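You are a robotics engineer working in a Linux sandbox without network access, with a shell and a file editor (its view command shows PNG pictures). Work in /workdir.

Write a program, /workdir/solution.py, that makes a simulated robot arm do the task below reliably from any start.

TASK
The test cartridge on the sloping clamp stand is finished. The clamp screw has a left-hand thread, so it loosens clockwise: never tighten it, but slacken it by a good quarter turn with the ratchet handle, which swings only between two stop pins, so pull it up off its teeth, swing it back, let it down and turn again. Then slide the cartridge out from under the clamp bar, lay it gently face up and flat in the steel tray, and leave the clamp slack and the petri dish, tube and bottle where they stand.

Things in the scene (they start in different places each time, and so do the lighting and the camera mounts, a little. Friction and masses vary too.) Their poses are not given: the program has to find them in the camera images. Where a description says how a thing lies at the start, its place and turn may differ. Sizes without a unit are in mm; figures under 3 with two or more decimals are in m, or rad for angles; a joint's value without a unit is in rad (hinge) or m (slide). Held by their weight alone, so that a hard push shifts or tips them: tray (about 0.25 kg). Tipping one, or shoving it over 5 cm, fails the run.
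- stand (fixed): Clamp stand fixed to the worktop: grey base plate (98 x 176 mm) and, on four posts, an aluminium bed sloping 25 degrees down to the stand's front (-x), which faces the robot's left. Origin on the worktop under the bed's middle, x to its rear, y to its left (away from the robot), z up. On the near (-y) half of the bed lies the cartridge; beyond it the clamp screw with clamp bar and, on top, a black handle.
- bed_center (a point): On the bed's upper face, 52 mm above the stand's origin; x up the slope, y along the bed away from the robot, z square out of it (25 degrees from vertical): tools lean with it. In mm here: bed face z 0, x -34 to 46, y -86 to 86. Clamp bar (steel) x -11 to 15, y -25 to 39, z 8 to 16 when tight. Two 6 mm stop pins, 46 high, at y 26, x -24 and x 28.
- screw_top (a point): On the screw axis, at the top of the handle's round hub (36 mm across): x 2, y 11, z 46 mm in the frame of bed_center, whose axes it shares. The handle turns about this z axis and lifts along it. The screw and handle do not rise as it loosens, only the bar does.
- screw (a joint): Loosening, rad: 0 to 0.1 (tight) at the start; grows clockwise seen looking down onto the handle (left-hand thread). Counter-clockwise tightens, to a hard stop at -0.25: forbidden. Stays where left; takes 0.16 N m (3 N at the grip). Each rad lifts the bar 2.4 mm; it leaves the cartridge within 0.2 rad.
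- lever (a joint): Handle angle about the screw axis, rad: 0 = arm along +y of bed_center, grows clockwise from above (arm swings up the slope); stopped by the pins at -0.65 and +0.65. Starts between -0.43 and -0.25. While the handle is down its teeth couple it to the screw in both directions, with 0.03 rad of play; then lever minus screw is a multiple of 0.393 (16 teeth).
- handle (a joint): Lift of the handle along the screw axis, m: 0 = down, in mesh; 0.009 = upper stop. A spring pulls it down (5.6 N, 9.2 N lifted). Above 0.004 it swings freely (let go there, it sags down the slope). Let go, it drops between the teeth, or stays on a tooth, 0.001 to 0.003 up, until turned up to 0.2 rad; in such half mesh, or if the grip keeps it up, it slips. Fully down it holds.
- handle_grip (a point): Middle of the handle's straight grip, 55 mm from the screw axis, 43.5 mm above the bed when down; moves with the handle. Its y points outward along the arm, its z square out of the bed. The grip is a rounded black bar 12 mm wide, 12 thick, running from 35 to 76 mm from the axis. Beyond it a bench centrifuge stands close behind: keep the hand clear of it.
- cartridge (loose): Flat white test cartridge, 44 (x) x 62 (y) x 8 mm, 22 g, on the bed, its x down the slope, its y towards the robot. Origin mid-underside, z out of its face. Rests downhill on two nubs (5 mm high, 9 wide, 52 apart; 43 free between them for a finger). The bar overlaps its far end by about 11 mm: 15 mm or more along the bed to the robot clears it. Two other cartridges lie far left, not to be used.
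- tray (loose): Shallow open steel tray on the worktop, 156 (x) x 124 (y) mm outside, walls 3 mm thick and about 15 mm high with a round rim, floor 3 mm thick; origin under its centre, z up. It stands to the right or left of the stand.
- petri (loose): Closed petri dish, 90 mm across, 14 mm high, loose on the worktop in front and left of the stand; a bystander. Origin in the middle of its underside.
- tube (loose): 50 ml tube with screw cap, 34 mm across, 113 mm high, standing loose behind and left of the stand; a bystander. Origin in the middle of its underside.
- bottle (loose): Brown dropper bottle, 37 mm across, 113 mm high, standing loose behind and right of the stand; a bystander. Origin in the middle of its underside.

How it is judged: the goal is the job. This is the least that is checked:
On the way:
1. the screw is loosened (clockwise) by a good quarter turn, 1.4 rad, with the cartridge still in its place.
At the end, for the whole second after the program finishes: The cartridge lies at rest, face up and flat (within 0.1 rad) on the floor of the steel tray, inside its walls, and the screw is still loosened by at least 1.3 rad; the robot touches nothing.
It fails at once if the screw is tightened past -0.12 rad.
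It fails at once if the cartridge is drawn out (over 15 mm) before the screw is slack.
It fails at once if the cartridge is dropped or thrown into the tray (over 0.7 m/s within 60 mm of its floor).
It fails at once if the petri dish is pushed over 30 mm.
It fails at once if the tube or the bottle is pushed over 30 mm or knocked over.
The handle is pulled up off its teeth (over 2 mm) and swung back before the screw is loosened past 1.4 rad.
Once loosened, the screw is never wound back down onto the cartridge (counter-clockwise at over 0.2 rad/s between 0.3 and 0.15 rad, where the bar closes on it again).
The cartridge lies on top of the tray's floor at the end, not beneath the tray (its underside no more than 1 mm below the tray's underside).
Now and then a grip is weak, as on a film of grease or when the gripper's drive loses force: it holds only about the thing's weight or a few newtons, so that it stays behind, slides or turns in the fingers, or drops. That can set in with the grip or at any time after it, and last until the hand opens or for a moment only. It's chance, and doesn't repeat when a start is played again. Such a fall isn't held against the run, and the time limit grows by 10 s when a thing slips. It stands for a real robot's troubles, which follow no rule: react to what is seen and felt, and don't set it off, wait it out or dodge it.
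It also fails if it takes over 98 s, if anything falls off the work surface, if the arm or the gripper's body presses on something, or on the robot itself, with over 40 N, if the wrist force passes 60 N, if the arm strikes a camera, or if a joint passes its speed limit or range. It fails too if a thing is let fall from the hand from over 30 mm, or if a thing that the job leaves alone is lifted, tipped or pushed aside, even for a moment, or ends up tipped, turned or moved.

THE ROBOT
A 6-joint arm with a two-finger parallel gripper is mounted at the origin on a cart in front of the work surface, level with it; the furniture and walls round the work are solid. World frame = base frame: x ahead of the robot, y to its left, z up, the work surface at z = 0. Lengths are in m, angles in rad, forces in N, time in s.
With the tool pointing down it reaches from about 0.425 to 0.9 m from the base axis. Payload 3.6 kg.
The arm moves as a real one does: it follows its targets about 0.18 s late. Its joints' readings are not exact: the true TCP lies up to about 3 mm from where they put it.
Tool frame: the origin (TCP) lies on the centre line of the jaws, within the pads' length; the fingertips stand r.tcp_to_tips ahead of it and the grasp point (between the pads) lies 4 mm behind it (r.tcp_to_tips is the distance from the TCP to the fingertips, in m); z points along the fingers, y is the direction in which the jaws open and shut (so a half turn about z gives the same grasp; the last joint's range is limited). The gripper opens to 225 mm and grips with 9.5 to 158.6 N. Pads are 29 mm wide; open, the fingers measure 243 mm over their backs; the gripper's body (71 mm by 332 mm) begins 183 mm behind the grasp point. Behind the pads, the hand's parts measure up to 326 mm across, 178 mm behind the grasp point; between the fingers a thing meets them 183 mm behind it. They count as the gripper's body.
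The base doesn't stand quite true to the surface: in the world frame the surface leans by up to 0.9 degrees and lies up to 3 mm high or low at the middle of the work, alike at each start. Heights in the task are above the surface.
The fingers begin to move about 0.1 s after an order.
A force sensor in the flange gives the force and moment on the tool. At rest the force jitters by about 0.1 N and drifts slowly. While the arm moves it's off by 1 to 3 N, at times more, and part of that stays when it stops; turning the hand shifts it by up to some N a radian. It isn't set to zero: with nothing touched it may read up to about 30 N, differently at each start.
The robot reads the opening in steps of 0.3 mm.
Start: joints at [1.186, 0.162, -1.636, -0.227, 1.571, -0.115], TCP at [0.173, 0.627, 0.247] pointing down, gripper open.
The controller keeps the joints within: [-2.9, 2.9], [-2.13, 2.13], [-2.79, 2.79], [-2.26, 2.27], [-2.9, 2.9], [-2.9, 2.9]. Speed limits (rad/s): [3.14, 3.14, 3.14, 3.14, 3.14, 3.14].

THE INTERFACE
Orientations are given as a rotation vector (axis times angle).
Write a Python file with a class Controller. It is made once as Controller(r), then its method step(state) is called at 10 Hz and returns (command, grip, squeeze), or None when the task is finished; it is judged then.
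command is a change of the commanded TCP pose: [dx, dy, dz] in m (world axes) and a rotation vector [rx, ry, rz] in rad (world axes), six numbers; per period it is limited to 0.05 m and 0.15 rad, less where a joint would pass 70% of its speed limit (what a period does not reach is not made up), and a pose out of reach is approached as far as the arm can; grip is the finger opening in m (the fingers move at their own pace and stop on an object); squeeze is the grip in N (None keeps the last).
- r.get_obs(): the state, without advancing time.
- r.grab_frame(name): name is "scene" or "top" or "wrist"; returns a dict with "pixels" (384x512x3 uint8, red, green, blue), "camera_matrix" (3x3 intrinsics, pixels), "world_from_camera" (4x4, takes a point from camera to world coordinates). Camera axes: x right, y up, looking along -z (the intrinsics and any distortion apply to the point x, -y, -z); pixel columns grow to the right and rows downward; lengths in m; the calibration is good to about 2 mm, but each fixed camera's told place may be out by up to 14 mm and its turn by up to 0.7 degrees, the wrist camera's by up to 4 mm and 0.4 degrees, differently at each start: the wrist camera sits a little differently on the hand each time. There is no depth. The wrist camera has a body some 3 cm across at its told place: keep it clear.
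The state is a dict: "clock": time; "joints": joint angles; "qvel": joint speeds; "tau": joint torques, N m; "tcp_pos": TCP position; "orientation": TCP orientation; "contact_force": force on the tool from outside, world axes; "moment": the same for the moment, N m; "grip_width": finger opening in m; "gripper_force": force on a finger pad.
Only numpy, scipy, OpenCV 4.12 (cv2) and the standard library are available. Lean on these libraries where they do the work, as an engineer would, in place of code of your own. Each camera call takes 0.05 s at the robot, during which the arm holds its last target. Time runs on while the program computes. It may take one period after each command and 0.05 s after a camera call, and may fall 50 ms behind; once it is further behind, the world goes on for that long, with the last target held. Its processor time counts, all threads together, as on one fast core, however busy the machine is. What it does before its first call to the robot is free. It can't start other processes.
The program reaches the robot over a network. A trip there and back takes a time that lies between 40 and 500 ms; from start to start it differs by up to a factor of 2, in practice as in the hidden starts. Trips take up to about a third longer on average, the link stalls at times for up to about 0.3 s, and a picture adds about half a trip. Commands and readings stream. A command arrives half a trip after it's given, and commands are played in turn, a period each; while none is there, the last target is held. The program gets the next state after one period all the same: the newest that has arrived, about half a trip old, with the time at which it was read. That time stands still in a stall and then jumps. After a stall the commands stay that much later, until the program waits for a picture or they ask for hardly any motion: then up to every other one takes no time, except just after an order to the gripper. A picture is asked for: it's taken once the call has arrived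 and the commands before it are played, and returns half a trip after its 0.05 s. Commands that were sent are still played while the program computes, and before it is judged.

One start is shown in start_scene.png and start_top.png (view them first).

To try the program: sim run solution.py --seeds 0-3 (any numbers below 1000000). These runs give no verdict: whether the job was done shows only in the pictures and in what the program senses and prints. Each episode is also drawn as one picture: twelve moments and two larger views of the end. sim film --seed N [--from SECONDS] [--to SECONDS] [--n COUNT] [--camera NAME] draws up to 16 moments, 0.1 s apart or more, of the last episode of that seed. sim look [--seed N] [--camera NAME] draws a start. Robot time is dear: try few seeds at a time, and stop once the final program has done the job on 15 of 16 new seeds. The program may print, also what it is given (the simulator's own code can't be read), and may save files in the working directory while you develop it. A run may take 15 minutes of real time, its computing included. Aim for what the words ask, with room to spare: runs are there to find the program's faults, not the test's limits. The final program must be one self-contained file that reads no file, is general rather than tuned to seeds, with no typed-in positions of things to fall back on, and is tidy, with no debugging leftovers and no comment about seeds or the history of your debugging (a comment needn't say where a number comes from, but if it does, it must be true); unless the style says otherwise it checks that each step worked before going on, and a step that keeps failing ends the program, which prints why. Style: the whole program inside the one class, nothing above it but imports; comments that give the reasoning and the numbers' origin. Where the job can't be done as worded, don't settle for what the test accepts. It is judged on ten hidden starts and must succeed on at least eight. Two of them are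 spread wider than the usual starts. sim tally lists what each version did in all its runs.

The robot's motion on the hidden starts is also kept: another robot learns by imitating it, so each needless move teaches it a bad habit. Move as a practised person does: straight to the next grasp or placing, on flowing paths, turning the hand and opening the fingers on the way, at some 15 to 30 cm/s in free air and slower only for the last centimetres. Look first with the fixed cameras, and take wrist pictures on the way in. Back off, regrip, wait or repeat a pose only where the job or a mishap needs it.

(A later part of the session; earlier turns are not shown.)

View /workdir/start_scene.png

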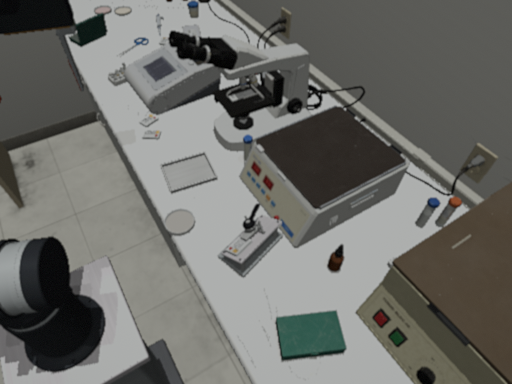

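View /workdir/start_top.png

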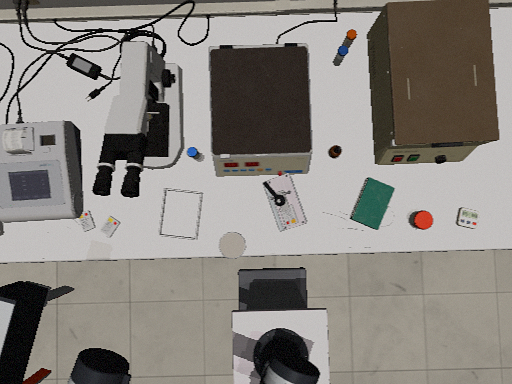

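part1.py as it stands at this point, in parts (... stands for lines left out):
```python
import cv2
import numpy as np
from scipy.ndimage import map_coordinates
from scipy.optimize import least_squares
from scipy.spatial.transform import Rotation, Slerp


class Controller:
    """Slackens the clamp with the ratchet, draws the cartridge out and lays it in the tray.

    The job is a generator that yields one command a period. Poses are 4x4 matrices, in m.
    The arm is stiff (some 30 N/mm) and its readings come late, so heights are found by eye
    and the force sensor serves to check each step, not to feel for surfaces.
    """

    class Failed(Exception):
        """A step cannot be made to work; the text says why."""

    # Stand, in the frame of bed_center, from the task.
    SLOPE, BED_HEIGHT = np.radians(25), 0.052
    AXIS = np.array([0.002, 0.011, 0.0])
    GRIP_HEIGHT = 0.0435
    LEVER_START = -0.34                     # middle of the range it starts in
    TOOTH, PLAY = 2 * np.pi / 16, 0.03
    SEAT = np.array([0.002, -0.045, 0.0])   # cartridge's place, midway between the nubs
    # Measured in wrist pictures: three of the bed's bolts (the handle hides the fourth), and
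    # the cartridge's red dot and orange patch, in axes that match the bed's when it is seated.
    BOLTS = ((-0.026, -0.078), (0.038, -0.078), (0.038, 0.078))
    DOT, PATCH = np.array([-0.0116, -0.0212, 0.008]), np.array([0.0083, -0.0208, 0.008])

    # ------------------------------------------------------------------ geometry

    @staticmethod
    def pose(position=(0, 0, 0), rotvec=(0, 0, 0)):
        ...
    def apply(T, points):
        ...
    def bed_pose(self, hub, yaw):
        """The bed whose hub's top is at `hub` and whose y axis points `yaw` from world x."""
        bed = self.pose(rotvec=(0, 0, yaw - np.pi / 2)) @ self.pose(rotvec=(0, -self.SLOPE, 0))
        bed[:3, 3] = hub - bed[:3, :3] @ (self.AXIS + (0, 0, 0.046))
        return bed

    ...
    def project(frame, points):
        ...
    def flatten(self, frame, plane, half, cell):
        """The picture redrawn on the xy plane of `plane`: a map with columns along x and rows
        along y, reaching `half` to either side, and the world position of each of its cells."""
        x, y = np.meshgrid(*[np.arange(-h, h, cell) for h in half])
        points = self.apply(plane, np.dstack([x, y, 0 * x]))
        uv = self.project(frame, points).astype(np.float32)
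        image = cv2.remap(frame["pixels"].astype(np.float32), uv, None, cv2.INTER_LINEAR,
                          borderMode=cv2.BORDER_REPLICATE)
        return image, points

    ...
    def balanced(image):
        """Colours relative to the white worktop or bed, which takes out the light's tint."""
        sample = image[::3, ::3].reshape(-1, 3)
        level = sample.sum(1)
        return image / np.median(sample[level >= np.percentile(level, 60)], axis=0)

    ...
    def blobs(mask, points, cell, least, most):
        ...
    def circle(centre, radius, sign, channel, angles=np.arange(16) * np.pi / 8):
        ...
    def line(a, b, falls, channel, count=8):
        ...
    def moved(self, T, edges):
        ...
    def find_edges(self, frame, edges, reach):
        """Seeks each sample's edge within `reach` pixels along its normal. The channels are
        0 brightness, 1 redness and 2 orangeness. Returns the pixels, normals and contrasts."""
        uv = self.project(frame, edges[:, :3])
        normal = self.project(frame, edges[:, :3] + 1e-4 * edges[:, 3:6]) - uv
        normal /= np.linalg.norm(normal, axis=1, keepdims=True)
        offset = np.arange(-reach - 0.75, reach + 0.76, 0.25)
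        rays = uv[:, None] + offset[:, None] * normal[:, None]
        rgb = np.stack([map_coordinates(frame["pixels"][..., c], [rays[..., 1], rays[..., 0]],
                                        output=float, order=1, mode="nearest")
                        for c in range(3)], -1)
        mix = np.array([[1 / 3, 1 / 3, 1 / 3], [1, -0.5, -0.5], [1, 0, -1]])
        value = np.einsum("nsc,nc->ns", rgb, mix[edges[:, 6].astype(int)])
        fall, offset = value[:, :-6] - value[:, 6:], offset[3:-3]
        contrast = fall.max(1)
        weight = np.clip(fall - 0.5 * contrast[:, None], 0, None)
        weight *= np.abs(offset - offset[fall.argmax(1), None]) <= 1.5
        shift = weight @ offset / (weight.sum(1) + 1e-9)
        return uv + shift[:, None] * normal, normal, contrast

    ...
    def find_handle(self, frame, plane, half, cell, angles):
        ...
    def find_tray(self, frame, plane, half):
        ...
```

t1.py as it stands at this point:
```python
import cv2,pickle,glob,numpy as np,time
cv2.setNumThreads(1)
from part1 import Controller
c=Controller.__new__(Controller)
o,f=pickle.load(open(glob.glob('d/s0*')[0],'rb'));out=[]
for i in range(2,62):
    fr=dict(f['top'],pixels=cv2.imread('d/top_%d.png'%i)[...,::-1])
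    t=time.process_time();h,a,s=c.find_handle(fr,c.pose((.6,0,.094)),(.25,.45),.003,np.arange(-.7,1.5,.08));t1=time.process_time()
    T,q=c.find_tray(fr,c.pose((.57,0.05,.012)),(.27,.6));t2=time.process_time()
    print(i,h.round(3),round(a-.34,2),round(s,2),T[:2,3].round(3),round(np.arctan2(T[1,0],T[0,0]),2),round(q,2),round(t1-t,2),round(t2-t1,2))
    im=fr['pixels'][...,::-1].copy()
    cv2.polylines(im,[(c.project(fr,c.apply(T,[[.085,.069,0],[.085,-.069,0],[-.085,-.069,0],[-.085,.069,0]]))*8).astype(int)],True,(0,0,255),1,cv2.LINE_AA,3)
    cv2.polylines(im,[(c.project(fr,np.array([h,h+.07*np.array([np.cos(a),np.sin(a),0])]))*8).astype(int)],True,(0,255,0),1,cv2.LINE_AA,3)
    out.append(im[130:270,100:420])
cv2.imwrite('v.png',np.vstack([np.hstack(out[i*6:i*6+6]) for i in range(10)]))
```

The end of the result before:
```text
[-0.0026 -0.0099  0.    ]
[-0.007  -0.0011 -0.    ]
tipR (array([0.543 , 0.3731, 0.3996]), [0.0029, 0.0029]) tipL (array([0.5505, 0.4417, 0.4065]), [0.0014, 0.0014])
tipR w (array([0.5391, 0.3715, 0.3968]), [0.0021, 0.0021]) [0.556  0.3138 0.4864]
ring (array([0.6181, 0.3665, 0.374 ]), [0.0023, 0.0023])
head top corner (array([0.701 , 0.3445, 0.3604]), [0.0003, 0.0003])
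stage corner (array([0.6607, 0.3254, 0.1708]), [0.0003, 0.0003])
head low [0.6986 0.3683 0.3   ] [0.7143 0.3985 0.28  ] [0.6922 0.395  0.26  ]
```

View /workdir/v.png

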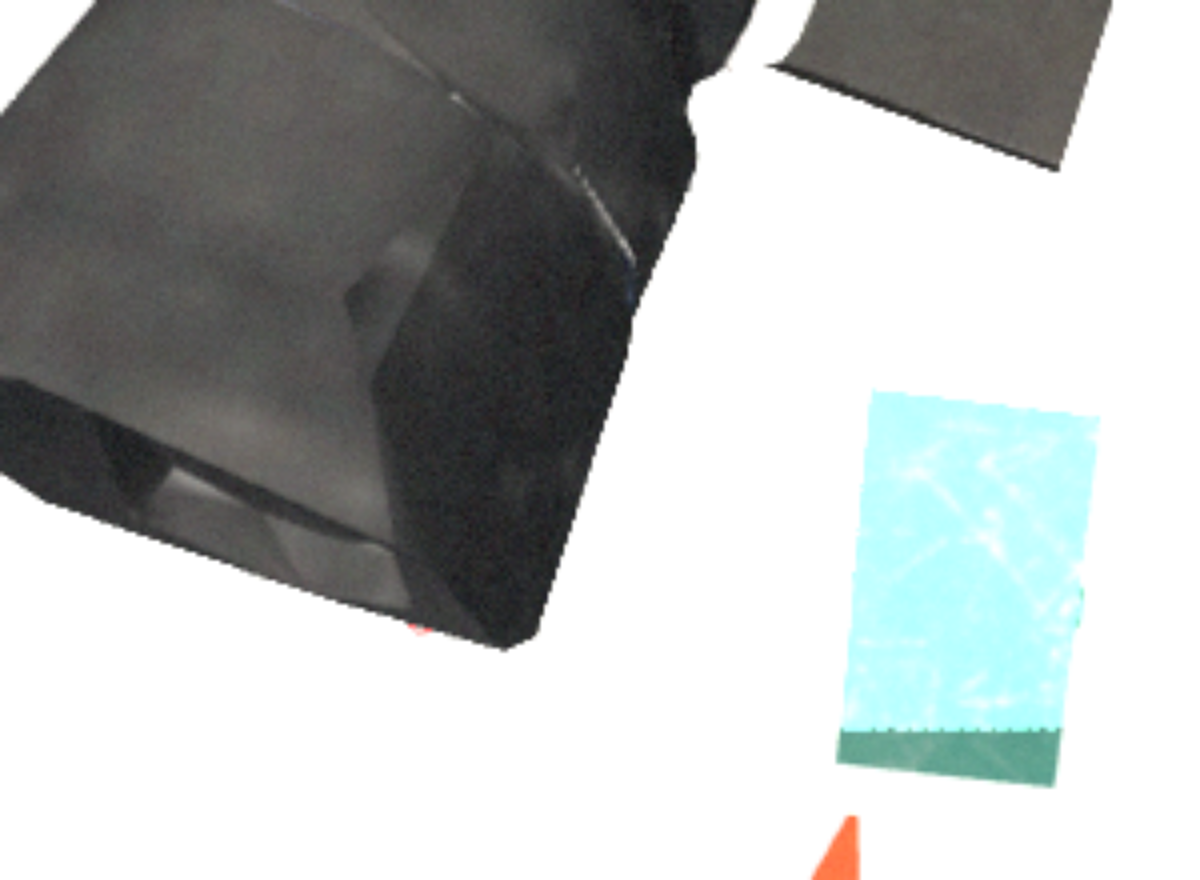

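```bash
cd /workdir; cat > solution.py <<'E'
import cv2
import numpy as np
from scipy.ndimage import map_coordinates
from scipy.optimize import least_squares
from scipy.spatial.transform import Rotation, Slerp


class Controller:
    """Slackens the clamp with the ratchet, draws the cartridge out and lays it in the tray.

    The job is a generator that yields one command a period. Poses are 4x4 matrices, in m.
    The arm is stiff (some 30 N/mm) and its readings come late, so heights are found by eye
    and the force sensor serves to check each step rather than to search for surfaces.
    """

    class Failed(Exception):
        """A step cannot be made to work; the text says why."""

    # The stand, in the frame of bed_center, from the task.
    SLOPE, BED_HEIGHT = np.radians(25), 0.052
    AXIS = np.array([0.002, 0.011, 0.0])
    HUB = np.array([0.002, 0.011, 0.046])
    LEVER_START = -0.34                     # middle of the range it starts in
    TOOTH, PLAY = 2 * np.pi / 16, 0.03
    SEAT = np.array([0.002, -0.045, 0.0])   # the cartridge's place on the bed
    # Measured in wrist pictures: three of the bed's bolts (the handle hides the fourth), and
    # the cartridge's red dot and orange patch, in axes that match the bed's when it is seated.
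    BOLTS = ((-0.026, -0.078, 0.0005), (0.038, -0.078, 0.0005), (0.038, 0.078, 0.0005))
    DOT, PATCH = np.array([-0.0116, -0.0212, 0.008]), np.array([0.0083, -0.0208, 0.008])

    # The hand square to a face: fingers into it, jaws along its x, camera towards its y.
    SQUARE = np.array([[0, 1, 0, 0], [1, 0, 0, 0], [0, 0, -1, 0], [0, 0, 0, 1.0]])
    PERIOD = 0.1
    FAST, TURN = 0.28, 1.2                  # m/s and rad/s in free air
    STROKE_END = 0.57                       # 0.08 rad short of the stop pin
    LIFT = 0.007                            # between free (4 mm) and the upper stop (9 mm)
    # Enough for the handle's 9 N spring, yet any misalignment slides in the pads long before
    # the wrist's 60 N limit.
    HANDLE_SQUEEZE, CARTRIDGE_SQUEEZE = 16.0, 12.0
    CARTRIDGE_OPENING = 0.054               # 5 mm to either side

    def __init__(self, r):
        cv2.setNumThreads(1)
        self.r = r
        self.state = r.get_obs()
        self.target = self.hand()
        self.opening, self.squeeze = self.state["grip_width"], self.HANDLE_SQUEEZE
        self.job = self.run()

    def step(self, state):
        self.state = state
        try:
            return next(self.job, None)
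        except self.Failed as reason:
            print("Giving up:", reason)
            return None

    def run(self):
        self.survey()
        lever = yield from self.look_at_stand()
        yield from self.slacken(lever)
        yield from self.transfer()

    # ------------------------------------------------------------------ geometry

    @staticmethod
    def pose(position=(0, 0, 0), rotvec=(0, 0, 0)):
        T = np.eye(4)
        T[:3, :3], T[:3, 3] = Rotation.from_rotvec(rotvec).as_matrix(), position
        return T

    @staticmethod
    def apply(T, points):
        return np.asarray(points) @ T[:3, :3].T + T[:3, 3]

    def shifted(self, T, offset):
        return self.pose(offset) @ T

    def hand(self):
        return self.pose(self.state["tcp_pos"], self.state["orientation"])

    def bed_pose(self, hub, yaw):
        """The bed whose hub's top is at `hub` and whose y axis points `yaw` from world x."""
        bed = self.pose(rotvec=(0, 0, yaw - np.pi / 2)) @ self.pose(rotvec=(0, -self.SLOPE, 0))
        return self.shifted(bed, hub - self.apply(bed, self.HUB))

    @staticmethod
    def arm(T):
        """For one or many hand poses: how far the elbow is folded, and the last joint's angle
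        were the hand upright and facing world x. Link lengths fitted to joint and TCP readings."""
        z = T[..., :3, 2]
        wrist = T[..., :3, 3] - 0.3798 * z
        reach = np.sqrt(wrist[..., 0] ** 2 + wrist[..., 1] ** 2 - 0.0748 ** 2)
        base = np.arctan2(wrist[..., 1], wrist[..., 0]) - np.arctan2(0.0748, reach)
        link = np.arctan2(z[..., 0] * np.cos(base) + z[..., 1] * np.sin(base), -z[..., 2])
        span = np.hypot(reach - 0.2409 * np.cos(link), wrist[..., 2] - 0.2799 - 0.2409 * np.sin(link))
        elbow = np.arccos(np.clip((span ** 2 - 0.4294 ** 2 - 0.3445 ** 2) / (2 * 0.4294 * 0.3445), -1, 1))
        return elbow, base

    def within_reach(self, T):
        """Leans the hand away from the robot, about the jaws' axis, as far as it takes to keep
        the elbow within 2.62 rad: its fold at the inner edge of the stated reach."""
        for lean in np.arange(0, 0.36, 0.02):
            if self.arm(T @ self.pose(rotvec=(0, -lean, 0)))[0] < 2.62:
                break
        return self.pose(rotvec=(0, -lean, 0))

    # ------------------------------------------------------------------ picture tools

    @staticmethod
    def project(frame, points):
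        K, C = frame["camera_matrix"], frame["world_from_camera"]
        q = (points - C[:3, 3]) @ C[:3, :3]
        return np.stack([K[0, 2] - K[0, 0] * q[..., 0] / q[..., 2],
                         K[1, 2] + K[1, 1] * q[..., 1] / q[..., 2]], -1)

    def flatten(self, frame, plane, half, cell):
        """The picture redrawn on the xy plane of `plane`: a map with columns along x and rows
        along y, reaching `half` to either side, and the world position of each of its cells."""
        x, y = np.meshgrid(*[np.arange(-h, h, cell) for h in half])
        points = self.apply(plane, np.dstack([x, y, 0 * x]))
        uv = self.project(frame, points).astype(np.float32)
        image = cv2.remap(frame["pixels"].astype(np.float32), uv, None, cv2.INTER_LINEAR,
                          borderMode=cv2.BORDER_REPLICATE)
        return image, points

    @staticmethod
    def balanced(image):
        """Colours relative to the white worktop or bed, which takes out the light's tint."""
        sample = image[::3, ::3].reshape(-1, 3)
        level = sample.sum(1)
        return image / np.median(sample[level >= np.percentile(level, 60)], axis=0)

    @staticmethod
    def blobs(mask, points, cell, least, most):
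        """The world points of each of the mask's blobs of `least` to `most` mm2."""
        count, labels, stats, _ = cv2.connectedComponentsWithStats(mask.astype(np.uint8))
        area = stats[:, cv2.CC_STAT_AREA] * (cell * 1e3) ** 2
        return [points[labels == i] for i in range(1, count) if least < area[i] < most]

    def in_view(self, frame, points):
        """Which points a wrist picture shows clear of the fingers and the gripper's body."""
        if "hand" not in frame:
            return np.ones(points.shape[:-1], bool)
        to_hand = np.linalg.inv(frame["hand"])
        p, eye = self.apply(to_hand, points), self.apply(to_hand, frame["world_from_camera"][:3, 3])
        # Where the line of sight crosses the plane of the fingertips.
        p = eye + (p - eye) * (self.r.tcp_to_tips - eye[2]) / (p[..., 2:] - eye[2])
        between = (np.abs(p[..., 1]) < frame["opening"] / 2 - 0.002) & (p[..., 0] > -0.055)
        return between | (p[..., 0] > 0.017)

    # Outlines are fitted as edge samples, one a row: the point, the direction in which a
    # channel falls off there, and the channel (0 brightness, 1 redness, 2 orangeness).

    @staticmethod
    def circle(centre, radius, sign, channel, angles=np.arange(16) * np.pi / 8):
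        out = np.c_[np.cos(angles), np.sin(angles), 0 * angles]
        return np.c_[centre + radius * out, sign * out, np.full(len(out), channel)]

    @staticmethod
    def line(a, b, falls, channel, count=8):
        return np.c_[np.linspace(a, b, count + 2)[1:-1], np.tile([*falls, channel], (count, 1))]

    def rectangle(self, centre, half, channel, count):
        x, y = np.eye(3)[:2] * np.reshape(half, (2, 1))
        return np.vstack([self.line(centre + out - side, centre + out + side, np.sign(out), channel, count)
                          for out, side in ((x, y), (-x, y), (y, x), (-y, x))])

    def moved(self, T, edges):
        return np.c_[self.apply(T, edges[:, :3]), edges[:, 3:6] @ T[:3, :3].T, edges[:, 6]]

    def find_edges(self, frame, edges, reach):
        """Seeks each sample's edge within `reach` pixels along its normal. Returns the pixels
        found, the normals, and which samples showed an edge."""
        uv = self.project(frame, edges[:, :3])
        normal = self.project(frame, edges[:, :3] + 1e-4 * edges[:, 3:6]) - uv
        normal /= np.linalg.norm(normal, axis=1, keepdims=True)
        offset = np.arange(-reach - 0.75, reach + 0.76, 0.25)
        rays = uv[:, None] + offset[:, None] * normal[:, None]
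        rgb = np.stack([map_coordinates(frame["pixels"][..., c], [rays[..., 1], rays[..., 0]],
                                        output=float, order=1, mode="nearest")
                        for c in range(3)], -1)
        mix = np.array([[1 / 3, 1 / 3, 1 / 3], [1, -0.5, -0.5], [1, 0, -1]])
        value = np.einsum("nsc,nc->ns", rgb, mix[edges[:, 6].astype(int)])
        fall, offset = value[:, :-6] - value[:, 6:], offset[3:-3]
        contrast = fall.max(1)
        weight = np.clip(fall - 0.5 * contrast[:, None], 0, None)
        weight *= np.abs(offset - offset[fall.argmax(1), None]) <= 1.5
        shift = weight @ offset / (weight.sum(1) + 1e-9)
        return uv + shift[:, None] * normal, normal, (contrast > 12) & self.in_view(frame, edges[:, :3])

    def fit(self, frames, model, spread, reaches):
        """Fits model(x), a set of edge samples, to the pictures; x is expected within `spread`
        of zero. Returns x and which samples lie within 0.8 pixels of an edge in each picture."""
        spread = np.array(spread)
        x = np.zeros(len(spread))

        def misses(x):
            points = model(x * spread)[:, :3]
            return np.array([((self.project(frame, points) - uv) * normal).sum(1) * seen
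                             for frame, (uv, normal, seen) in zip(frames, found)])

        def residuals(x):
            # A Cauchy loss on the edges alone: shadows lead some of them astray.
            miss = misses(x).ravel() / (reach / 4)
            return np.r_[np.sign(miss) * np.sqrt(np.log1p(miss ** 2)), x]

        for reach in reaches:
            found = [self.find_edges(frame, model(x * spread), reach) for frame in frames]
            x = least_squares(residuals, x, max_nfev=8, ftol=1e-3).x
        return x * spread, (np.abs(misses(x)) < 0.8) & [seen for _, _, seen in found]

    def wrist_picture(self):
        frame = dict(self.r.grab_frame("wrist"))
        self.state = self.r.get_obs()
        told = frame["world_from_camera"]
        frame.update(hand=told @ np.linalg.inv(self.told_mount), opening=self.opening,
                     world_from_camera=told @ self.mount_error)
        return frame

    # ------------------------------------------------------------------ finding things

    def calibrate_mount(self, frame):
        """Corrects the wrist camera's told pose by the red pads, whose place is known. Their
        red part, as measured in the pictures, is 26 x 100 x 2.8 mm."""
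        hand, told = self.hand(), frame["world_from_camera"]
        self.told_mount = np.linalg.inv(hand) @ told
        x, tip = 0.0129, self.r.tcp_to_tips
        top, pads = tip - 0.1002, []
        for side in (-1, 1):
            face = side * self.state["grip_width"] / 2
            back = face + side * 0.0028
            pads += [self.line((x, back, tip), (x, back, top), (1, 0, 0), 1, 16),
                     self.line((-x, face, tip), (-x, face, top), (-1, 0, 0), 1, 16),
                     self.line((x, back, top), (-x, back, top), (0, side, 0), 1, 12),
                     self.line((x, face, tip), (-x, face, tip), (0, -side, 0), 1, 12)]
        pads = self.moved(np.linalg.inv(self.told_mount), np.vstack(pads))
        x, good = self.fit([frame], lambda x: self.moved(told @ self.pose(x[:3], x[3:]), pads),
                           [0.003] * 3 + [0.005] * 3, (7, 4, 2, 1.5))
        if good.mean() < 0.6:
            raise self.Failed("the finger pads are not where the wrist camera should see them")
        self.mount_error = np.linalg.inv(self.pose(x[:3], x[3:]))

    def find_handle(self, frame, plane, half, cell, angles):
        """Matches the handle's black keyhole outline. Returns the hub and the arm's angle from
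        the plane's x axis."""
        image, points = self.flatten(frame, plane, half, cell)
        image = np.log(image.mean(2) + 20)
        n = int(0.09 / cell)
        x, y = np.meshgrid(*[np.arange(-n, n + 1) * cell] * 2)
        radius = np.hypot(x, y)
        best, found = 0.5, None
        for angle in angles:
            u, v = x * np.cos(angle) + y * np.sin(angle), y * np.cos(angle) - x * np.sin(angle)
            outside = np.minimum(radius - 0.018, np.hypot(v, u - u.clip(0, 0.07)) - 0.006)
            shape = np.clip(np.maximum(outside, 0.006 - radius) / 0.004, -0.5, 0.5)
            mask = outside < 0.009
            weight = mask / mask.sum()
            mean, square = cv2.filter2D(image, -1, weight), cv2.filter2D(image ** 2, -1, weight)
            # A normalised correlation; the 0.03 keeps faint marks on blank ground from scoring.
            score = cv2.filter2D(image, -1, weight * (shape - shape[mask].mean()) / shape[mask].std())
            score /= np.sqrt(np.maximum(square - mean ** 2, 0) + 0.03)
            if score.max() > best:
                best, found = score.max(), (points.reshape(-1, 3)[score.argmax()], angle)
        if found is None:
            raise self.Failed("the clamp's handle is not to be seen")
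        return found

    def find_tray(self, frame, plane, half, cell, angles):
        """Matches the tray's rim: four thin lines round a plain, pale floor. Returns its centre
        and the angle of its length from the plane's x axis."""
        image, points = self.flatten(frame, plane, half, cell)
        colour = self.balanced(image)
        grey = cv2.GaussianBlur(np.log(colour.mean(2) + 0.05), (0, 0), 0.0016 / cell)
        gy, gx = np.gradient(grey, cell * 15)   # 1 at 1.5 cm for an e-fold change: a clear line
        coloured = np.ptp(colour, axis=2) > 0.3 * colour.max(2)
        busy = ((np.hypot(gx, gy) > 1) | coloured | (colour.max(2) < 0.3)).astype(np.float32)
        n = int(0.104 / cell)
        x, y = np.meshgrid(*[np.arange(-n, n + 1) * cell] * 2)

        def average(values, mask):
            return cv2.filter2D(values, -1, mask / mask.sum(), borderType=cv2.BORDER_CONSTANT)

        best, found = 0.35, None
        for angle in angles:
            c, s = np.float32(np.cos(angle)), np.float32(np.sin(angle))
            u, v = np.abs(x * c + y * s), np.abs(y * c - x * s)
            lengthwise = np.abs(gx * c + gy * s) - np.abs(gy * c - gx * s)
            ends = average(lengthwise.clip(0, 1), (np.abs(u - 0.076) < 0.004) & (v < 0.056))
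            sides = average((-lengthwise).clip(0, 1), (np.abs(v - 0.060) < 0.004) & (u < 0.072))
            score = np.sqrt((ends * sides).clip(0)) - 0.6 * average(busy, (u < 0.064) & (v < 0.048))
            if score.max() > best:
                best, found = score.max(), (points.reshape(-1, 3)[score.argmax()], angle)
        if found is None:
            raise self.Failed("the tray is not to be seen")
        return found

    def find_cartridges(self, frame, plane, half):
        """Poses of the face-up cartridges that lie on `plane`, nearest its origin first: each
        shows a red dot (9 mm) and an orange patch (15 x 11 mm), 20 mm apart."""
        cell = 0.001
        image, points = self.flatten(frame, plane @ self.pose((0, 0, self.DOT[2])), half, cell)
        colour = self.balanced(image)
        red, green, blue = np.moveaxis(colour / (colour.sum(2, keepdims=True) + 0.05), 2, 0)
        clear = self.in_view(frame, points)
        local = self.apply(np.linalg.inv(plane), points)
        dots = self.blobs(clear & (red - green > 0.18) & (green - blue < 0.06), local, cell, 20, 140)
        patches = self.blobs(clear & (green - blue > 0.09) & (red > green + 0.03), local, cell, 60, 300)
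        found = []
        for dot, patch in [(d.mean(0), p.mean(0)) for d in dots for p in patches]:
            seen, known = patch - dot, self.PATCH - self.DOT
            if abs(np.linalg.norm(seen) - np.linalg.norm(known)) < 0.005:
                turn = self.pose(rotvec=(0, 0, np.arctan2(seen[1], seen[0]) - np.arctan2(known[1], known[0])))
                found.append(self.shifted(turn, (dot + patch) / 2 - self.apply(turn, (self.DOT + self.PATCH) / 2)))
        return [plane @ T for T in sorted(found, key=lambda T: np.linalg.norm(T[:2, 3]))]

    def cartridge_edges(self):
        return np.vstack([self.circle(self.DOT, 0.0045, 1, 1),
                          self.rectangle(self.PATCH, (0.0077, 0.0056), 2, 6)])

    def survey(self):
        """First look: the stand, the tray and what stands in the way, from the top camera."""
        self.top = self.r.grab_frame("top")
        self.calibrate_mount(self.r.grab_frame("wrist"))
        # The search covers the worktop within the arm's reach.
        hub_height = self.BED_HEIGHT + self.HUB[2] * np.cos(self.SLOPE)
        hub, angle = self.find_handle(self.top, self.pose((0.6, 0, hub_height)), (0.25, 0.45),
                                      0.003, np.arange(-0.8, 1.7, 0.1))
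        self.bed = self.bed_pose(hub, angle + self.LEVER_START)
        rim = 0.012
        centre, angle = self.find_tray(self.top, self.pose((0.57, 0.05, rim)), (0.27, 0.6),
                                       0.003, np.arange(-1.6, 1.55, 0.1))
        centre, angle = self.find_tray(self.top, self.pose(centre), (0.12, 0.12),
                                       0.0015, angle + np.arange(-0.08, 0.09, 0.02))
        self.tray = self.pose(centre - (0, 0, rim), (0, 0, angle))
        self.find_obstacles()

    def find_obstacles(self):
        """The microscope's black eyepieces, which overhang the worktop left of the stand at the
        wrist's height (0.4 m, by triangulation), and the tube's blue cap and the dark bottle."""
        stand, cell = self.bed[:3, 3], 0.003
        image, points = self.flatten(self.top, self.pose((*stand[:2] + (0.05, 0.38), 0.4)), (0.15, 0.24), cell)
        colour = self.balanced(image)
        black = (colour.max(2) < 0.42) & (np.ptp(colour, axis=2) < 0.04)
        black = cv2.morphologyEx(black.astype(np.uint8), cv2.MORPH_OPEN, np.ones((7, 7)))
        parts = [p for p in self.blobs(black, points, cell, 1200, np.inf)
                 if p[:, 1].min() > stand[1] + 0.18]
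        self.eyepieces = None
        if parts:
            tips = np.vstack(parts)
            tips = tips[tips[:, 0] < tips[:, 0].min() + 0.05]
            self.eyepieces = np.array([tips.min(0), tips.max(0)]) + [[-cell], [cell]]
        image, points = self.flatten(self.top, self.pose((*stand[:2], 0.08)), (0.25, 0.45), cell)
        colour = self.balanced(image)
        tall = (colour.max(2) < 0.3) | (colour[..., 2] > 2 * colour[..., 0] + 0.1)
        tall = cv2.morphologyEx(tall.astype(np.uint8), cv2.MORPH_OPEN, np.ones((5, 5)))
        centres = [p.mean(0) for p in self.blobs(tall, points, cell, 400, 2500)]
        self.bottles = [p for p in centres if np.linalg.norm((p - stand)[:2]) > 0.075]

    def measure_stand(self, frame):
        """Fits the bed, the lever's angle and the cartridge to a wrist picture."""
        plane = self.bed @ self.pose(self.HUB - (0, 0, 0.005))
        hub, angle = self.find_handle(frame, plane, (0.09, 0.12), 0.0015,
                                      np.pi / 2 - self.LEVER_START + np.arange(-0.24, 0.25, 0.04))
        bed = self.shifted(self.bed, hub - plane[:3, 3])
        seated = self.find_cartridges(frame, bed @ self.pose(self.SEAT), (0.05, 0.06))
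        if not seated:
            return None
        # The line from the cartridge's marks to the hub gives the stand's heading.
        marks = (self.DOT + self.PATCH) / 2
        seen = self.AXIS - self.apply(np.linalg.inv(bed) @ seated[0], marks)
        known = self.AXIS - self.SEAT - marks
        turn = np.arctan2(seen[1], seen[0]) - np.arctan2(known[1], known[0])
        heading = bed[:3, :3] @ (-np.sin(turn), np.cos(turn), 0)
        bed = self.bed_pose(self.apply(bed, self.HUB), np.arctan2(heading[1], heading[0]))
        lever = np.pi / 2 - angle + turn

        bolts = np.vstack([self.circle(bolt, 0.0034, -1, 0) for bolt in self.BOLTS])
        handle = np.vstack([self.circle((0, 0, 0.047), 0.0059, 1, 0),
                            self.circle((0, 0, 0.038), 0.0176, -1, 0, np.linspace(2.2, 7.2, 24))]
                           + [self.line((x, 0.035, 0.0435), (x, 0.072, 0.0435), (-np.sign(x), 0, 0), 0, 14)
                              for x in (-0.0059, 0.0059)])
        cartridge = self.cartridge_edges()

        def poses(x):
            B = self.shifted(self.pose(rotvec=x[3:6]) @ self.pose(-bed[:3, 3]) @ bed, bed[:3, 3] + x[:3])
            return B, B @ self.pose(self.AXIS, (0, 0, -lever - x[6])), \
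                B @ self.pose(self.SEAT + (x[7], x[8], 0), (0, 0, x[9]))

        def model(x):
            return np.vstack([self.moved(T, e) for T, e in zip(poses(x), (bolts, handle, cartridge))])

        # The stand is level within a degree, and the nubs fix the cartridge across the bed.
        x, good = self.fit([frame], model, [0.01, 0.01, 0.006, 0.008, 0.008, 0.1, 0.1, 0.0005, 0.003, 0.01],
                           (4, 3, 2, 1.5))
        shares = [part.mean() for part in np.split(good[0], [len(bolts), len(bolts) + len(handle)])]
        bed, _, seated = poses(x)
        return bed, lever + x[6], seated, shares

    # ------------------------------------------------------------------ moving

    def command(self, T):
        turn = Rotation.from_matrix(T[:3, :3] @ self.target[:3, :3].T).as_rotvec()
        change = np.r_[T[:3, 3] - self.target[:3, 3], turn]
        self.target = T
        return change, self.opening, self.squeeze

    def path(self, start, legs):
        """Poses, one a period, along legs of (pose, speed). Averaging over 0.4 s rounds the
        corners and eases the ends."""
        poses = np.array([start] + [T for T, _ in legs])
        turns = Rotation.from_matrix(poses[:, :3, :3])
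        lengths = np.linalg.norm(np.diff(poses[:, :3, 3], axis=0), axis=1)
        durations = np.maximum(lengths / [speed for _, speed in legs],
                               (turns[1:] * turns[:-1].inv()).magnitude() / self.TURN)
        times = np.r_[0, np.cumsum(durations + 1e-6)]
        count = int(np.ceil(times[-1] / self.PERIOD))
        t = np.clip(np.arange(-2, count + 4) / count, 0, 1) * times[-1]
        raw = np.c_[np.transpose([np.interp(t, times, p) for p in poses[:, :3, 3].T]),
                    Slerp(times, turns)(t).as_matrix().reshape(-1, 9)]
        smooth = (raw[:-3] + 2 * raw[1:-2] + 2 * raw[2:-1] + raw[3:]) / 6
        return [self.pose(row[:3], Rotation.from_matrix(row[3:].reshape(3, 3)).as_rotvec()) for row in smooth]

    def move(self, legs, alarm=lambda: False):
        """Follows the legs; returns False if `alarm` cut the move short."""
        for T in self.path(self.target, legs):
            yield self.command(T)
            if alarm():
                return False
        return True

    def wait(self, done, patience=2.5):
        """Holds still until `done`; returns False if that does not come to pass."""
        for _ in range(round(patience / self.PERIOD)):
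            if done():
                return True
            yield self.command(self.target)
        return done()

    def arrived(self, tolerance=0.001):
        return np.linalg.norm(self.state["tcp_pos"] - self.target[:3, 3]) < tolerance + 0.001

    def close(self, squeeze):
        """Shuts the fingers and returns the width at which they came to rest."""
        before, widths = self.opening, {}
        self.opening, self.squeeze = 0.0, squeeze

        def resting():
            widths[self.state["clock"]] = self.state["grip_width"]
            last = list(widths.values())[-2:]
            return len(last) == 2 and np.ptp(last) < 0.0007 and last[1] < before - 0.002

        yield from self.wait(resting)
        return self.state["grip_width"]

    def release(self, opening):
        held = self.state["grip_width"]
        self.opening = opening
        yield from self.wait(lambda: self.state["grip_width"] > min(held + 0.002, opening - 0.001))

    # ------------------------------------------------------------------ the clamp

    def look_at_stand(self):
        """Flies to 0.1 m over the bed, with the fingers apart enough to see the stand between
        them, and measures it. Returns the lever's angle."""
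        rough_hub = self.apply(self.bed, self.HUB)
        self.opening = 0.13
        for _ in range(3):
            view = self.bed @ self.pose((0.002, -0.005, 0.1)) @ self.SQUARE
            view = view @ self.within_reach(view)
            legs = [(view, self.FAST)]
            yield from self.move(legs)
            yield self.command(self.target)
            found = self.measure_stand(self.wrist_picture())
            if found:
                self.bed, lever, self.cartridge, shares = found
                if min(shares) > 0.45:
                    break
        else:
            raise self.Failed("the stand cannot be made out in the wrist pictures")
        # The top camera's error at the stand holds nearly as well for all else that it saw.
        error = self.apply(self.bed, self.HUB) - rough_hub
        self.tray = self.shifted(self.tray, (*error[:2], self.bed[2, 3] - self.BED_HEIGHT))
        self.bottles = [p + error for p in self.bottles]
        if self.eyepieces is not None:
            self.eyepieces += error
        return lever

    def on_handle(self, lever, lift=0.0):
        """The hand on the grip, 53 mm from the axis: as far from the centrifuge as leaves the
        pads 6 mm from the stop pins. The fingertips reach 8 mm below the grip."""
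        return (self.bed @ self.pose(self.AXIS, (0, 0, -lever)) @ self.pose((0, 0.053, 0.0375 + lift))
                @ self.SQUARE @ self.handle_lean)

    def swing(self, start, end, lift):
        return [(self.on_handle(a, lift), 0.04) for a in np.linspace(start, end, 16)[1:]]

    def slacken(self, lever):
        self.handle_lean = np.eye(4)
        self.handle_lean = self.within_reach(self.on_handle(lever))
        self.opening = 0.034
        yield from self.move([(self.on_handle(lever + 0.01, 0.03), 0.15), (self.on_handle(lever + 0.01), 0.08)])
        yield from self.wait(lambda: self.arrived(0.002))
        self.note("free")
        yield from self.close(self.HANDLE_SQUEEZE)
        self.note("closed")
        end = self.STROKE_END
        back = end - 2 * self.TOOTH - self.PLAY / 2
        yield from self.move(self.swing(lever + 0.01, end, 0))
        self.note("stroke")
        yield from self.move([(self.on_handle(end, self.LIFT), 0.03)])
        yield from self.wait(lambda: False, 0.6)
        self.note("lifted")
        yield from self.move(self.swing(end, back, self.LIFT))
        self.note("back")
        yield from self.move([(self.on_handle(back, -0.0003), 0.03)])
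        yield from self.wait(lambda: False, 0.6)
        self.note("down")
        yield from self.move(self.swing(back, end, -0.0003))
        self.note("stroke")
        yield from self.wait(self.arrived)
        yield from self.release(0.03)
        self.note("released")

    def note(self, what):
        pass

    # ------------------------------------------------------------------ the cartridge

    def grasp(self, lean):
        """The hand in the cartridge's frame, leaning towards its far end, with the lowest corner
        of the fingertips 2.5 mm above its underside (the pads are 29 mm wide)."""
        tips = self.pose((0, 0, 0.0025 + 0.0145 * abs(np.sin(lean))))
        return tips @ self.SQUARE @ self.pose(rotvec=(0, -lean, 0)) @ self.pose((0, 0, -self.r.tcp_to_tips))

    def clearance(self, hands):
        """For many hand poses, the least gap to the eyepieces and to the row of instruments."""
        # Balls that fill the wrist, the camera and the gripper's body: x, y, z, radius.
        balls = np.array([(0, 0, -z, 0.042) for z in (0.32, 0.36, 0.4)]
                         + [(*self.told_mount[:3, 3], 0.025)]
                         + [(0, y, -z, 0.042) for y in np.linspace(-0.135, 0.135, 5) for z in (0.22, 0.27)])
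        x, y, z = np.einsum("nij,bj->inb", hands[:, :3, :3], balls[:, :3]) + hands[:, :3, 3].T[..., None]
        # The instruments' fronts line up at least 0.12 m behind the bed's middle.
        row = (self.bed[0, 3] + 0.12 - x - balls[:, 3])[:, 4:].min(1)
        if self.eyepieces is None:
            return np.full(len(hands), np.inf), row
        (front, right, _), (_, left, _) = self.eyepieces
        underside = 0.375 - 0.5 * np.maximum(x - front, 0)    # they slope down to the rear
        gaps = np.array([front - x, np.maximum(right - y, y - left), 0.9 * (underside - z)])
        return (np.linalg.norm(gaps.clip(0), axis=0) + gaps.max(0).clip(None, 0) - balls[:, 3]).min(1), row

    def plan(self, drawn_out, leans):
        """Chooses the grasp's lean, and the cartridge's spot and heading in the tray: the least
        leaning and turning that keeps the elbow in its range and the hand off the instruments.
        Under the eyepieces that means turning the hand round, so that it leans away from them.
        Returns the grasp and the hand's pose at the tray."""
        heading = np.arctan2(drawn_out[1, 1], drawn_out[0, 1])
        spots, costs, yaws = [], [], []
        for yaw in heading + np.arange(-3.1, 3.15, 0.1):
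            turn = self.pose(rotvec=(0, 0, yaw - np.pi / 2))
            # Cartridge and opened fingers stay 13 mm inside the walls, for the camera's error.
            corners = [(x * a, b, 0) for a, b in ((0.022, 0.031), (0.036, 0.015)) for x in (-1, 1)]
            extent = np.abs(self.apply(turn, corners) @ self.tray[:3, :3]).max(0)
            slack = (np.array([0.075, 0.059]) - 0.013 - extent[:2]).clip(0)
            for share in [np.array([a, b]) for a in (-1, -0.5, 0, 0.5, 1) for b in (-1, 0, 1)]:
                spots.append(self.shifted(turn, self.apply(self.tray, (*share * slack, 0.003))))
                costs.append(0.6 * abs(yaw - heading) + 0.5 * share @ share)
                yaws.append(yaw)
        spots, best = np.array(spots), (np.inf,)
        for lean in leans:
            grasp = self.grasp(lean)
            hands = spots @ grasp
            elbow, base = self.arm(hands)
            fold = np.maximum(elbow, self.arm(drawn_out @ grasp)[0])
            gap, row = self.clearance(self.pose((0, 0, 0.03)) @ hands)
            gap = np.minimum(gap, self.clearance(hands)[0])
            cost = (costs + 8 * abs(lean) + 60 * (fold - 2.62).clip(0) + 400 * (0.025 - gap).clip(0)
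                    + 40 * (-row).clip(0) + 100 * (np.abs(base - yaws) > 2.65))
            if cost.min() < best[0]:
                best = (cost.min(), grasp, hands[cost.argmin()])
        return best[1:]

    def carry_legs(self, start, place):
        """A low flight to the tray, so that a slip is only a short fall; the hand has done its
        turning at half way, before it comes near the instruments."""
        a, b = start[:3, 3], place[:3, 3]
        over = self.shifted(place, (0, 0, 0.03))
        half_way = over.copy()
        half_way[:3, 3] = (a + b) / 2
        half_way[2, 3] = max(a[2] - 0.01, over[2, 3])
        return [(half_way, self.FAST), (over, 0.22)]

    def transfer(self):
        up = self.bed[:3, 2]
        on_bed = lambda x, y, z: self.shifted(self.cartridge, self.bed[:3, :3] @ (x, y, z))
        grasp, place = self.plan(on_bed(0.012, -0.02, 0.002), np.arange(0, 0.31, 0.03))
        self.opening = self.CARTRIDGE_OPENING
        yield from self.move([(self.shifted(self.target, 0.035 * up), 0.12),
                              (on_bed(0.001, 0, 0.055) @ grasp, 0.2), (on_bed(0.001, 0, 0.012) @ grasp, 0.12),
                              (on_bed(0.001, 0, 0) @ grasp, 0.04)])
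        yield from self.wait(self.arrived)
        self.note("at cartridge")
        yield from self.close(self.CARTRIDGE_SQUEEZE)
        self.note("closed")
        out = on_bed(0.012, -0.024, 0.025) @ grasp
        yield from self.move([(on_bed(0.012, -0.002, 0.002) @ grasp, 0.04), (on_bed(0.012, -0.022, 0.002) @ grasp, 0.06),
                              (out, 0.1)] + self.carry_legs(out, place) + [(self.shifted(place, (0, 0, 0.004)), 0.08)])
        self.note("over tray")
        free = self.state["contact_force"][2]
        touched = lambda: self.state["contact_force"][2] > free + 5
        yield from self.move([(place, 0.005), (self.shifted(place, (0, 0, -0.007)), 0.0025)], touched)
        self.note("touched %s" % (self.state["tcp_pos"] - place[:3, 3]))
        yield self.command(self.shifted(self.target, (0, 0, self.state["tcp_pos"][2] - self.target[2, 3])))
        yield from self.release(self.CARTRIDGE_OPENING)
        yield from self.move([(self.shifted(place, (0, 0, 0.03)), 0.1)])
        found = self.find_cartridges(self.wrist_picture(), self.tray @ self.pose((0, 0, 0.003)), (0.1, 0.09))
        self.note("end %s" % [(np.linalg.inv(self.tray) @ T)[:3, 3] for T in found])
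E
cat > dev.py <<'E'
"""Builds dev_run.py: solution.py plus logging."""
s=open('/workdir/solution.py').read()
s+='''

import pickle,os,time
Base=Controller
class Rec:
    def __init__(s,r,c): s.r=r; s.c=c; s.tcp_to_tips=r.tcp_to_tips
    def get_obs(s): return s.r.get_obs()
    def grab_frame(s,n):
        f=s.r.grab_frame(n); s.c.D['frames'].append((n,dict(f),s.c.state,s.c.opening)); s.c.save(); return f
class Controller(Base):
    def __init__(s,r):
        s.D=dict(frames=[],log=[],notes=[]); s.fn='/workdir/d/run_%d.pkl'%(time.time()*1000)
        Base.__init__(s,Rec(r,s)); print(s.fn)
    def save(s):
        for k in ('bed','tray','cartridge','mount_error','eyepieces','bottles'): s.D[k]=getattr(s,k,None)
        pickle.dump(s.D,open(s.fn,'wb'))
    def note(s,w):
        s.D['notes'].append((len(s.D['log']),w)); print(round(s.state['clock'],1),w)
    def measure_stand(s,f):
        o=Base.measure_stand(s,f)
        if o: print('stand',o[0][:3,3].round(4),'yaw %.3f lever %.3f'%(np.arctan2(o[0][1,1],o[0][0,1]),o[1]),(np.linalg.inv(o[0])@o[2])[:2,3].round(4),np.round(o[3],2),'mount',s.mount_error[:3,3].round(4))
        return o
    def step(s,st):
        o=Base.step(s,st); s.D['log'].append((st,s.target,s.opening))
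        if o is None or len(s.D['log'])%10==0: s.save()
        return o
'''
open('/workdir/dev_run.py','w').write(s)
E
cat > t3.py <<'E'
import cv2,pickle,glob,numpy as np,time
np.set_printoptions(precision=4,suppress=True,linewidth=200)
from solution import Controller
o,f=pickle.load(open(glob.glob('d/s0*')[0],'rb'))
class R:
    tcp_to_tips=.008
    def get_obs(s): return o
    def grab_frame(s,n): return f[n]
c=Controller(R());t=time.process_time();c.survey();print(time.process_time()-t,c.mount_error,c.bed,c.tray,c.eyepieces,c.bottles)
log,fr=pickle.load(open('d/p2.pkl','rb'));f['wrist']=fr[3][0];c.opening=.1
t=time.process_time();b,l,ca,sh=c.measure_stand(c.wrist_picture());print(time.process_time()-t,b,l,np.linalg.inv(b)@ca,sh)
print(c.apply(np.linalg.inv(b),[.4667,-.0417,.0625]))
c.bed=b;t=time.process_time();print(c.plan(ca,np.arange(0,.31,.03)),time.process_time()-t)
E
python3 t3.py
```

```text
0.6693154490000001 [[ 1.      0.0029 -0.0038 -0.0014]
 [-0.003   1.     -0.0026  0.001 ]
 [ 0.0038  0.0026  1.     -0.0035]
 [ 0.      0.      0.      1.    ]] [[ 0.1444  0.9872 -0.0673  0.5219]
 [-0.8947  0.1593  0.4172 -0.0402]
 [ 0.4226  0.      0.9063  0.0512]
 [ 0.      0.      0.      1.    ]] [[ 0.9998  0.02    0.      0.501 ]
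 [-0.02    0.9998 -0.     -0.265 ]
 [-0.      0.      1.      0.    ]
 [ 0.      0.      0.      1.    ]] [[0.6379 0.3338 0.397 ]
 [0.6919 0.4208 0.403 ]] [array([ 0.7142, -0.187 ,  0.08  ]), array([ 0.6877, -0.0442,  0.08  ]), array([0.6907, 0.0094, 0.08  ]), array([0.7141, 0.0344, 0.08  ]), array([0.7306, 0.2635, 0.08  ])]
0.1128445640000002 [[ 0.1401  0.9894 -0.0395  0.5118]
 [-0.8992  0.1438  0.4131 -0.0365]
 [ 0.4144 -0.0223  0.9098  0.0539]
 [ 0.      0.      0.      1.    ]] -0.30269166686209353 [[ 1.     -0.0034 -0.      0.0028]
 [ 0.0034  1.      0.     -0.0441]
 [-0.     -0.      1.      0.    ]
 [ 0.      0.      0.      1.    ]] [np.float64(1.0), np.float64(1.0), np.float64(1.0)]
[ 0.0019 -0.0455  0.0074]
(array([[ 0.    ,  1.    ,  0.    ,  0.    ],
       [ 1.    ,  0.    ,  0.    ,  0.    ],
       [ 0.    ,  0.    , -1.    ,  0.0105],
       [ 0.    ,  0.    ,  0.    ,  1.    ]]), array([[ 0.9891,  0.1469,  0.    ,  0.501 ],
       [ 0.1469, -0.9891,  0.    , -0.265 ],
       [ 0.    ,  0.    , -1.    ,  0.0135],
       [ 0.    ,  0.    ,  0.    ,  1.    ]])) 0.03328782699999988
```

```bash
cd /workdir; python3 - <<'E'
s=open('solution.py').read()
s=s.replace('''        colour = self.balanced(image)
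        black = (colour.max(2) < 0.42) & (np.ptp(colour, axis=2) < 0.04)
''','''        colour = self.balanced(cv2.blur(image, (3, 3)))
        black = (colour.max(2) < 0.45) & (np.ptp(colour, axis=2) < 0.09)
''')
s=s.replace('''        parts = [p for p in self.blobs(black, points, cell, 1200, np.inf)
                 if p[:, 1].min() > stand[1] + 0.18]''','''        parts = [p for p in self.blobs(black, points, cell, 1200, np.inf)
                 if p[:, 1].min() > points[..., 1].min()]     # not the centrifuge's lid''')
open('solution.py','w').write(s)
E
cat > t4.py <<'E'
import cv2,pickle,glob,numpy as np,time
np.set_printoptions(precision=3,suppress=True,linewidth=200)
from solution import Controller
o,f=pickle.load(open(glob.glob('d/s0*')[0],'rb'));top=f['top']
class R:
    tcp_to_tips=.008
    def get_obs(s): return o
    def grab_frame(s,n): return f[n]
out=[];S=[]
for i in range(2,62):
    fr=f['top']=dict(top,pixels=cv2.imread('d/top_%d.png'%i)[...,::-1])
    c=Controller(R());c.survey();S.append((i,c.bed,c.tray,c.eyepieces,c.bottles,c.told_mount))
    im=fr['pixels'][...,::-1].copy()
    P=lambda p,col:cv2.polylines(im,[(c.project(fr,np.array(p))*8).astype(int)],True,col,1,cv2.LINE_AA,3)
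    P(c.apply(c.tray,[[.085,.069,.012],[.085,-.069,.012],[-.085,-.069,.012],[-.085,.069,.012]]),(0,0,255))
    if c.eyepieces is not None:
        a,b=c.eyepieces;P([[a[0],a[1],.4],[a[0],b[1],.4],[b[0],b[1],.4],[b[0],a[1],.4]],(0,255,0))
    for b in c.bottles: cv2.circle(im,tuple(c.project(fr,b).astype(int).tolist()),9,(255,0,255))
    out.append(im[130:270,90:410])
pickle.dump(S,open('d/layouts.pkl','wb'))
cv2.imwrite('v.png',np.vstack([np.hstack(out[i*6:i*6+6]) for i in range(10)]))
E
python3 t4.py
```

View /workdir/v.png

```bash
cd /workdir; python3 dev.py; sim run dev_run.py --seeds 0 --film
```

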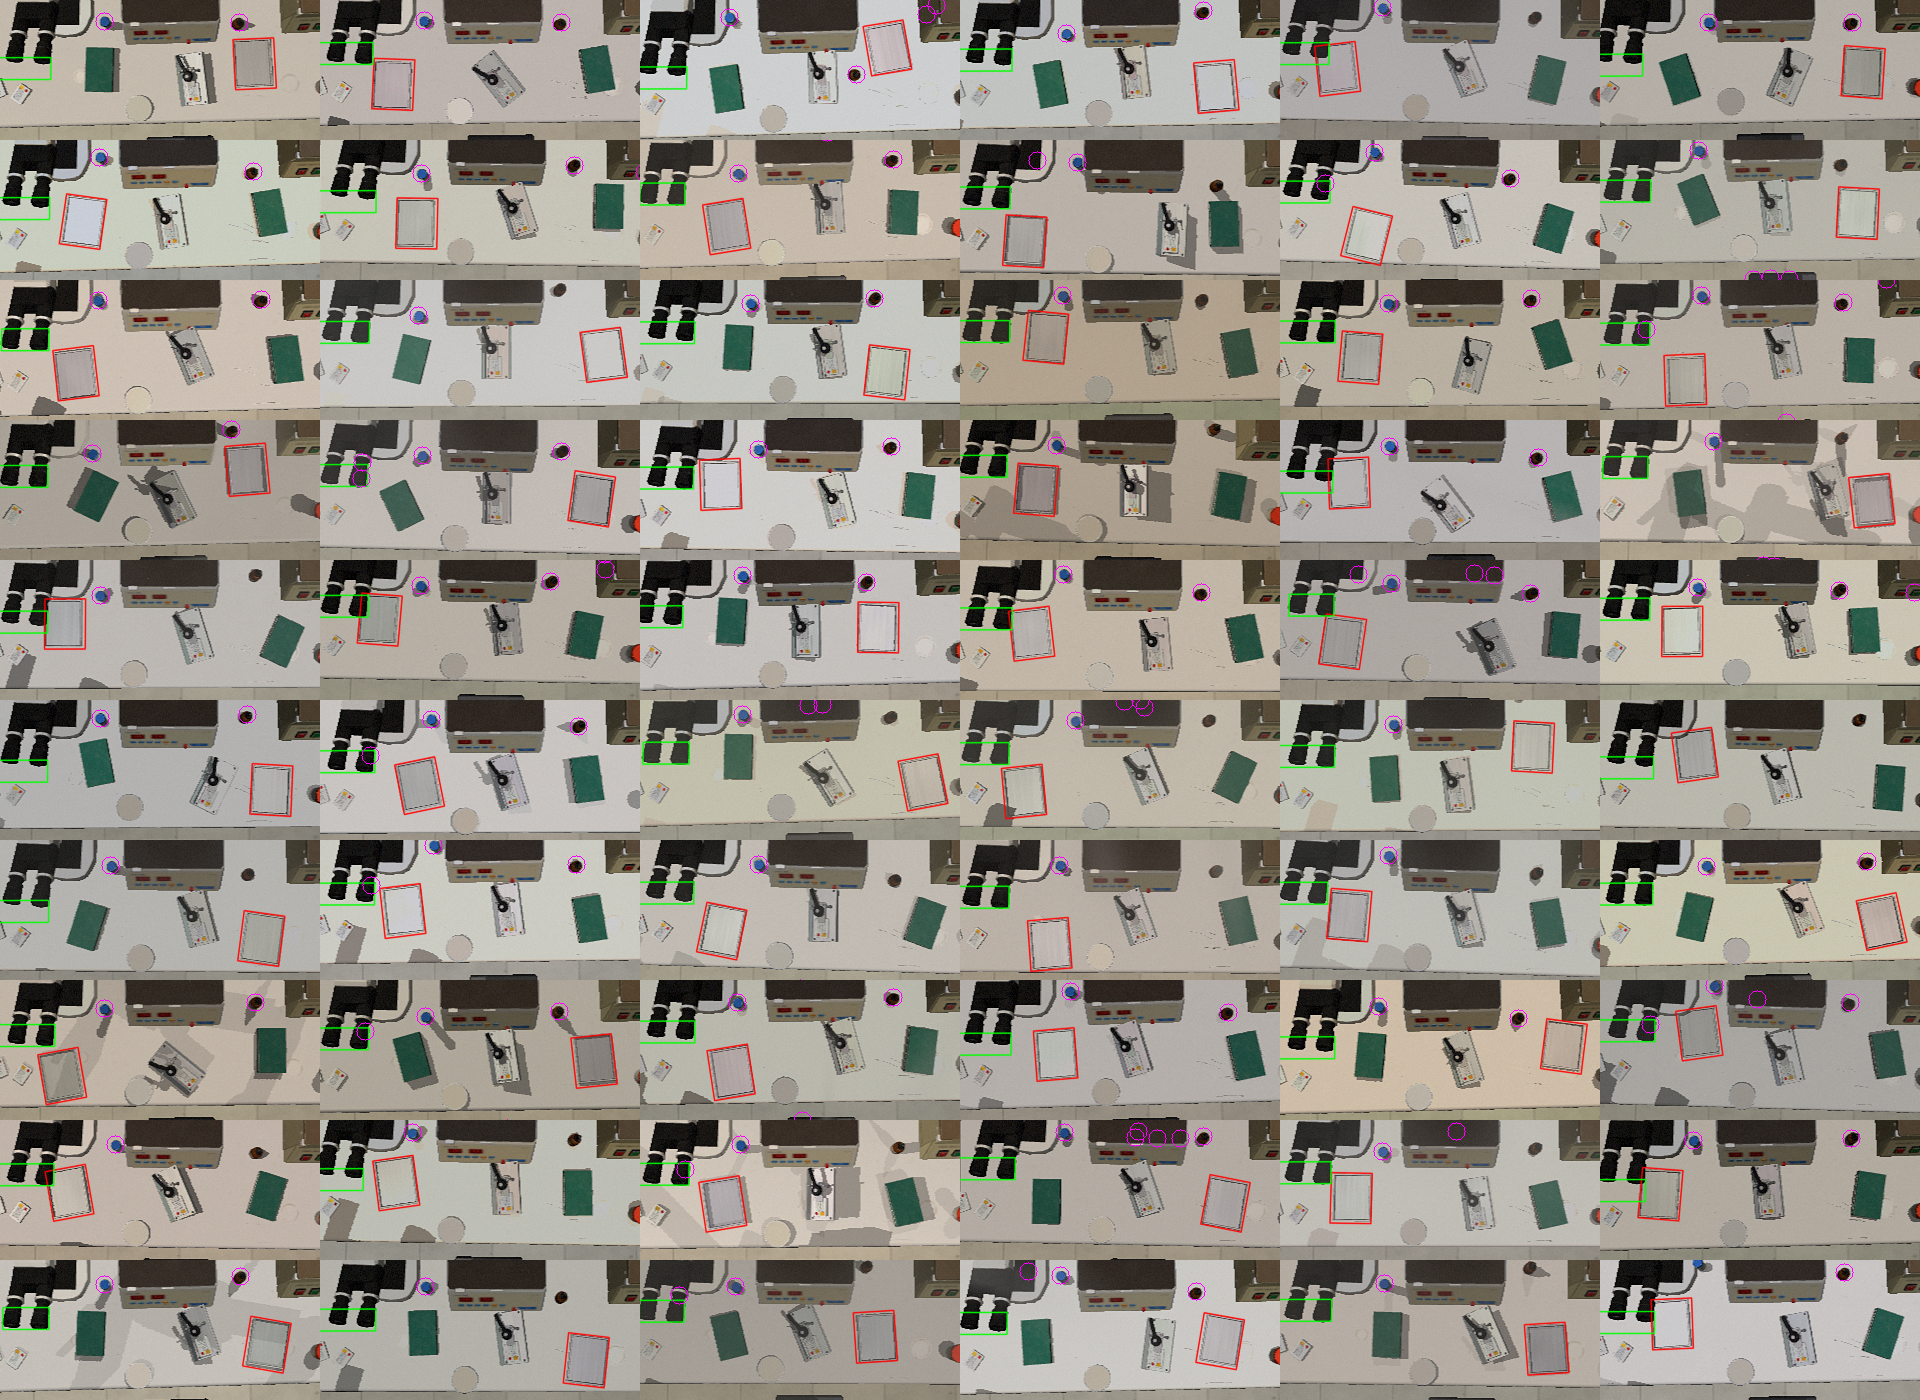

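```text
seed 0: ran (26.67 s, 0.57 s of it while the program computed)
  peaks (forces smoothed over 0.04 s; joint_speed as a share of its limit): {'wrist_N': 31.7, 'joint_speed': 0.37}
  printed:
    /workdir/d/run_1799220663027.pkl
    stand [ 0.512  -0.0362  0.0545] yaw 0.146 lever -0.308 [ 0.0028 -0.0442] [1. 1. 1.] mount [-0.0014  0.0011 -0.0035]
    5.8 free
    6.4 closed
    7.9 stroke
    9.1 lifted
    10.5 back
    11.7 down
    13.1 stroke
    16.0 released
    18.2 at cartridge
    18.7 closed
    21.2 over tray
    23.6 touched [ 4.28064763e-04  1.08183574e-05 -1.76952235e-03]
    25.3 end [array([ 6.45382175e-05, -7.35183134e-04,  3.00000000e-03])]
seed 0 drawn, picture: /workdir/pics/film_5_0.png
1 run
```

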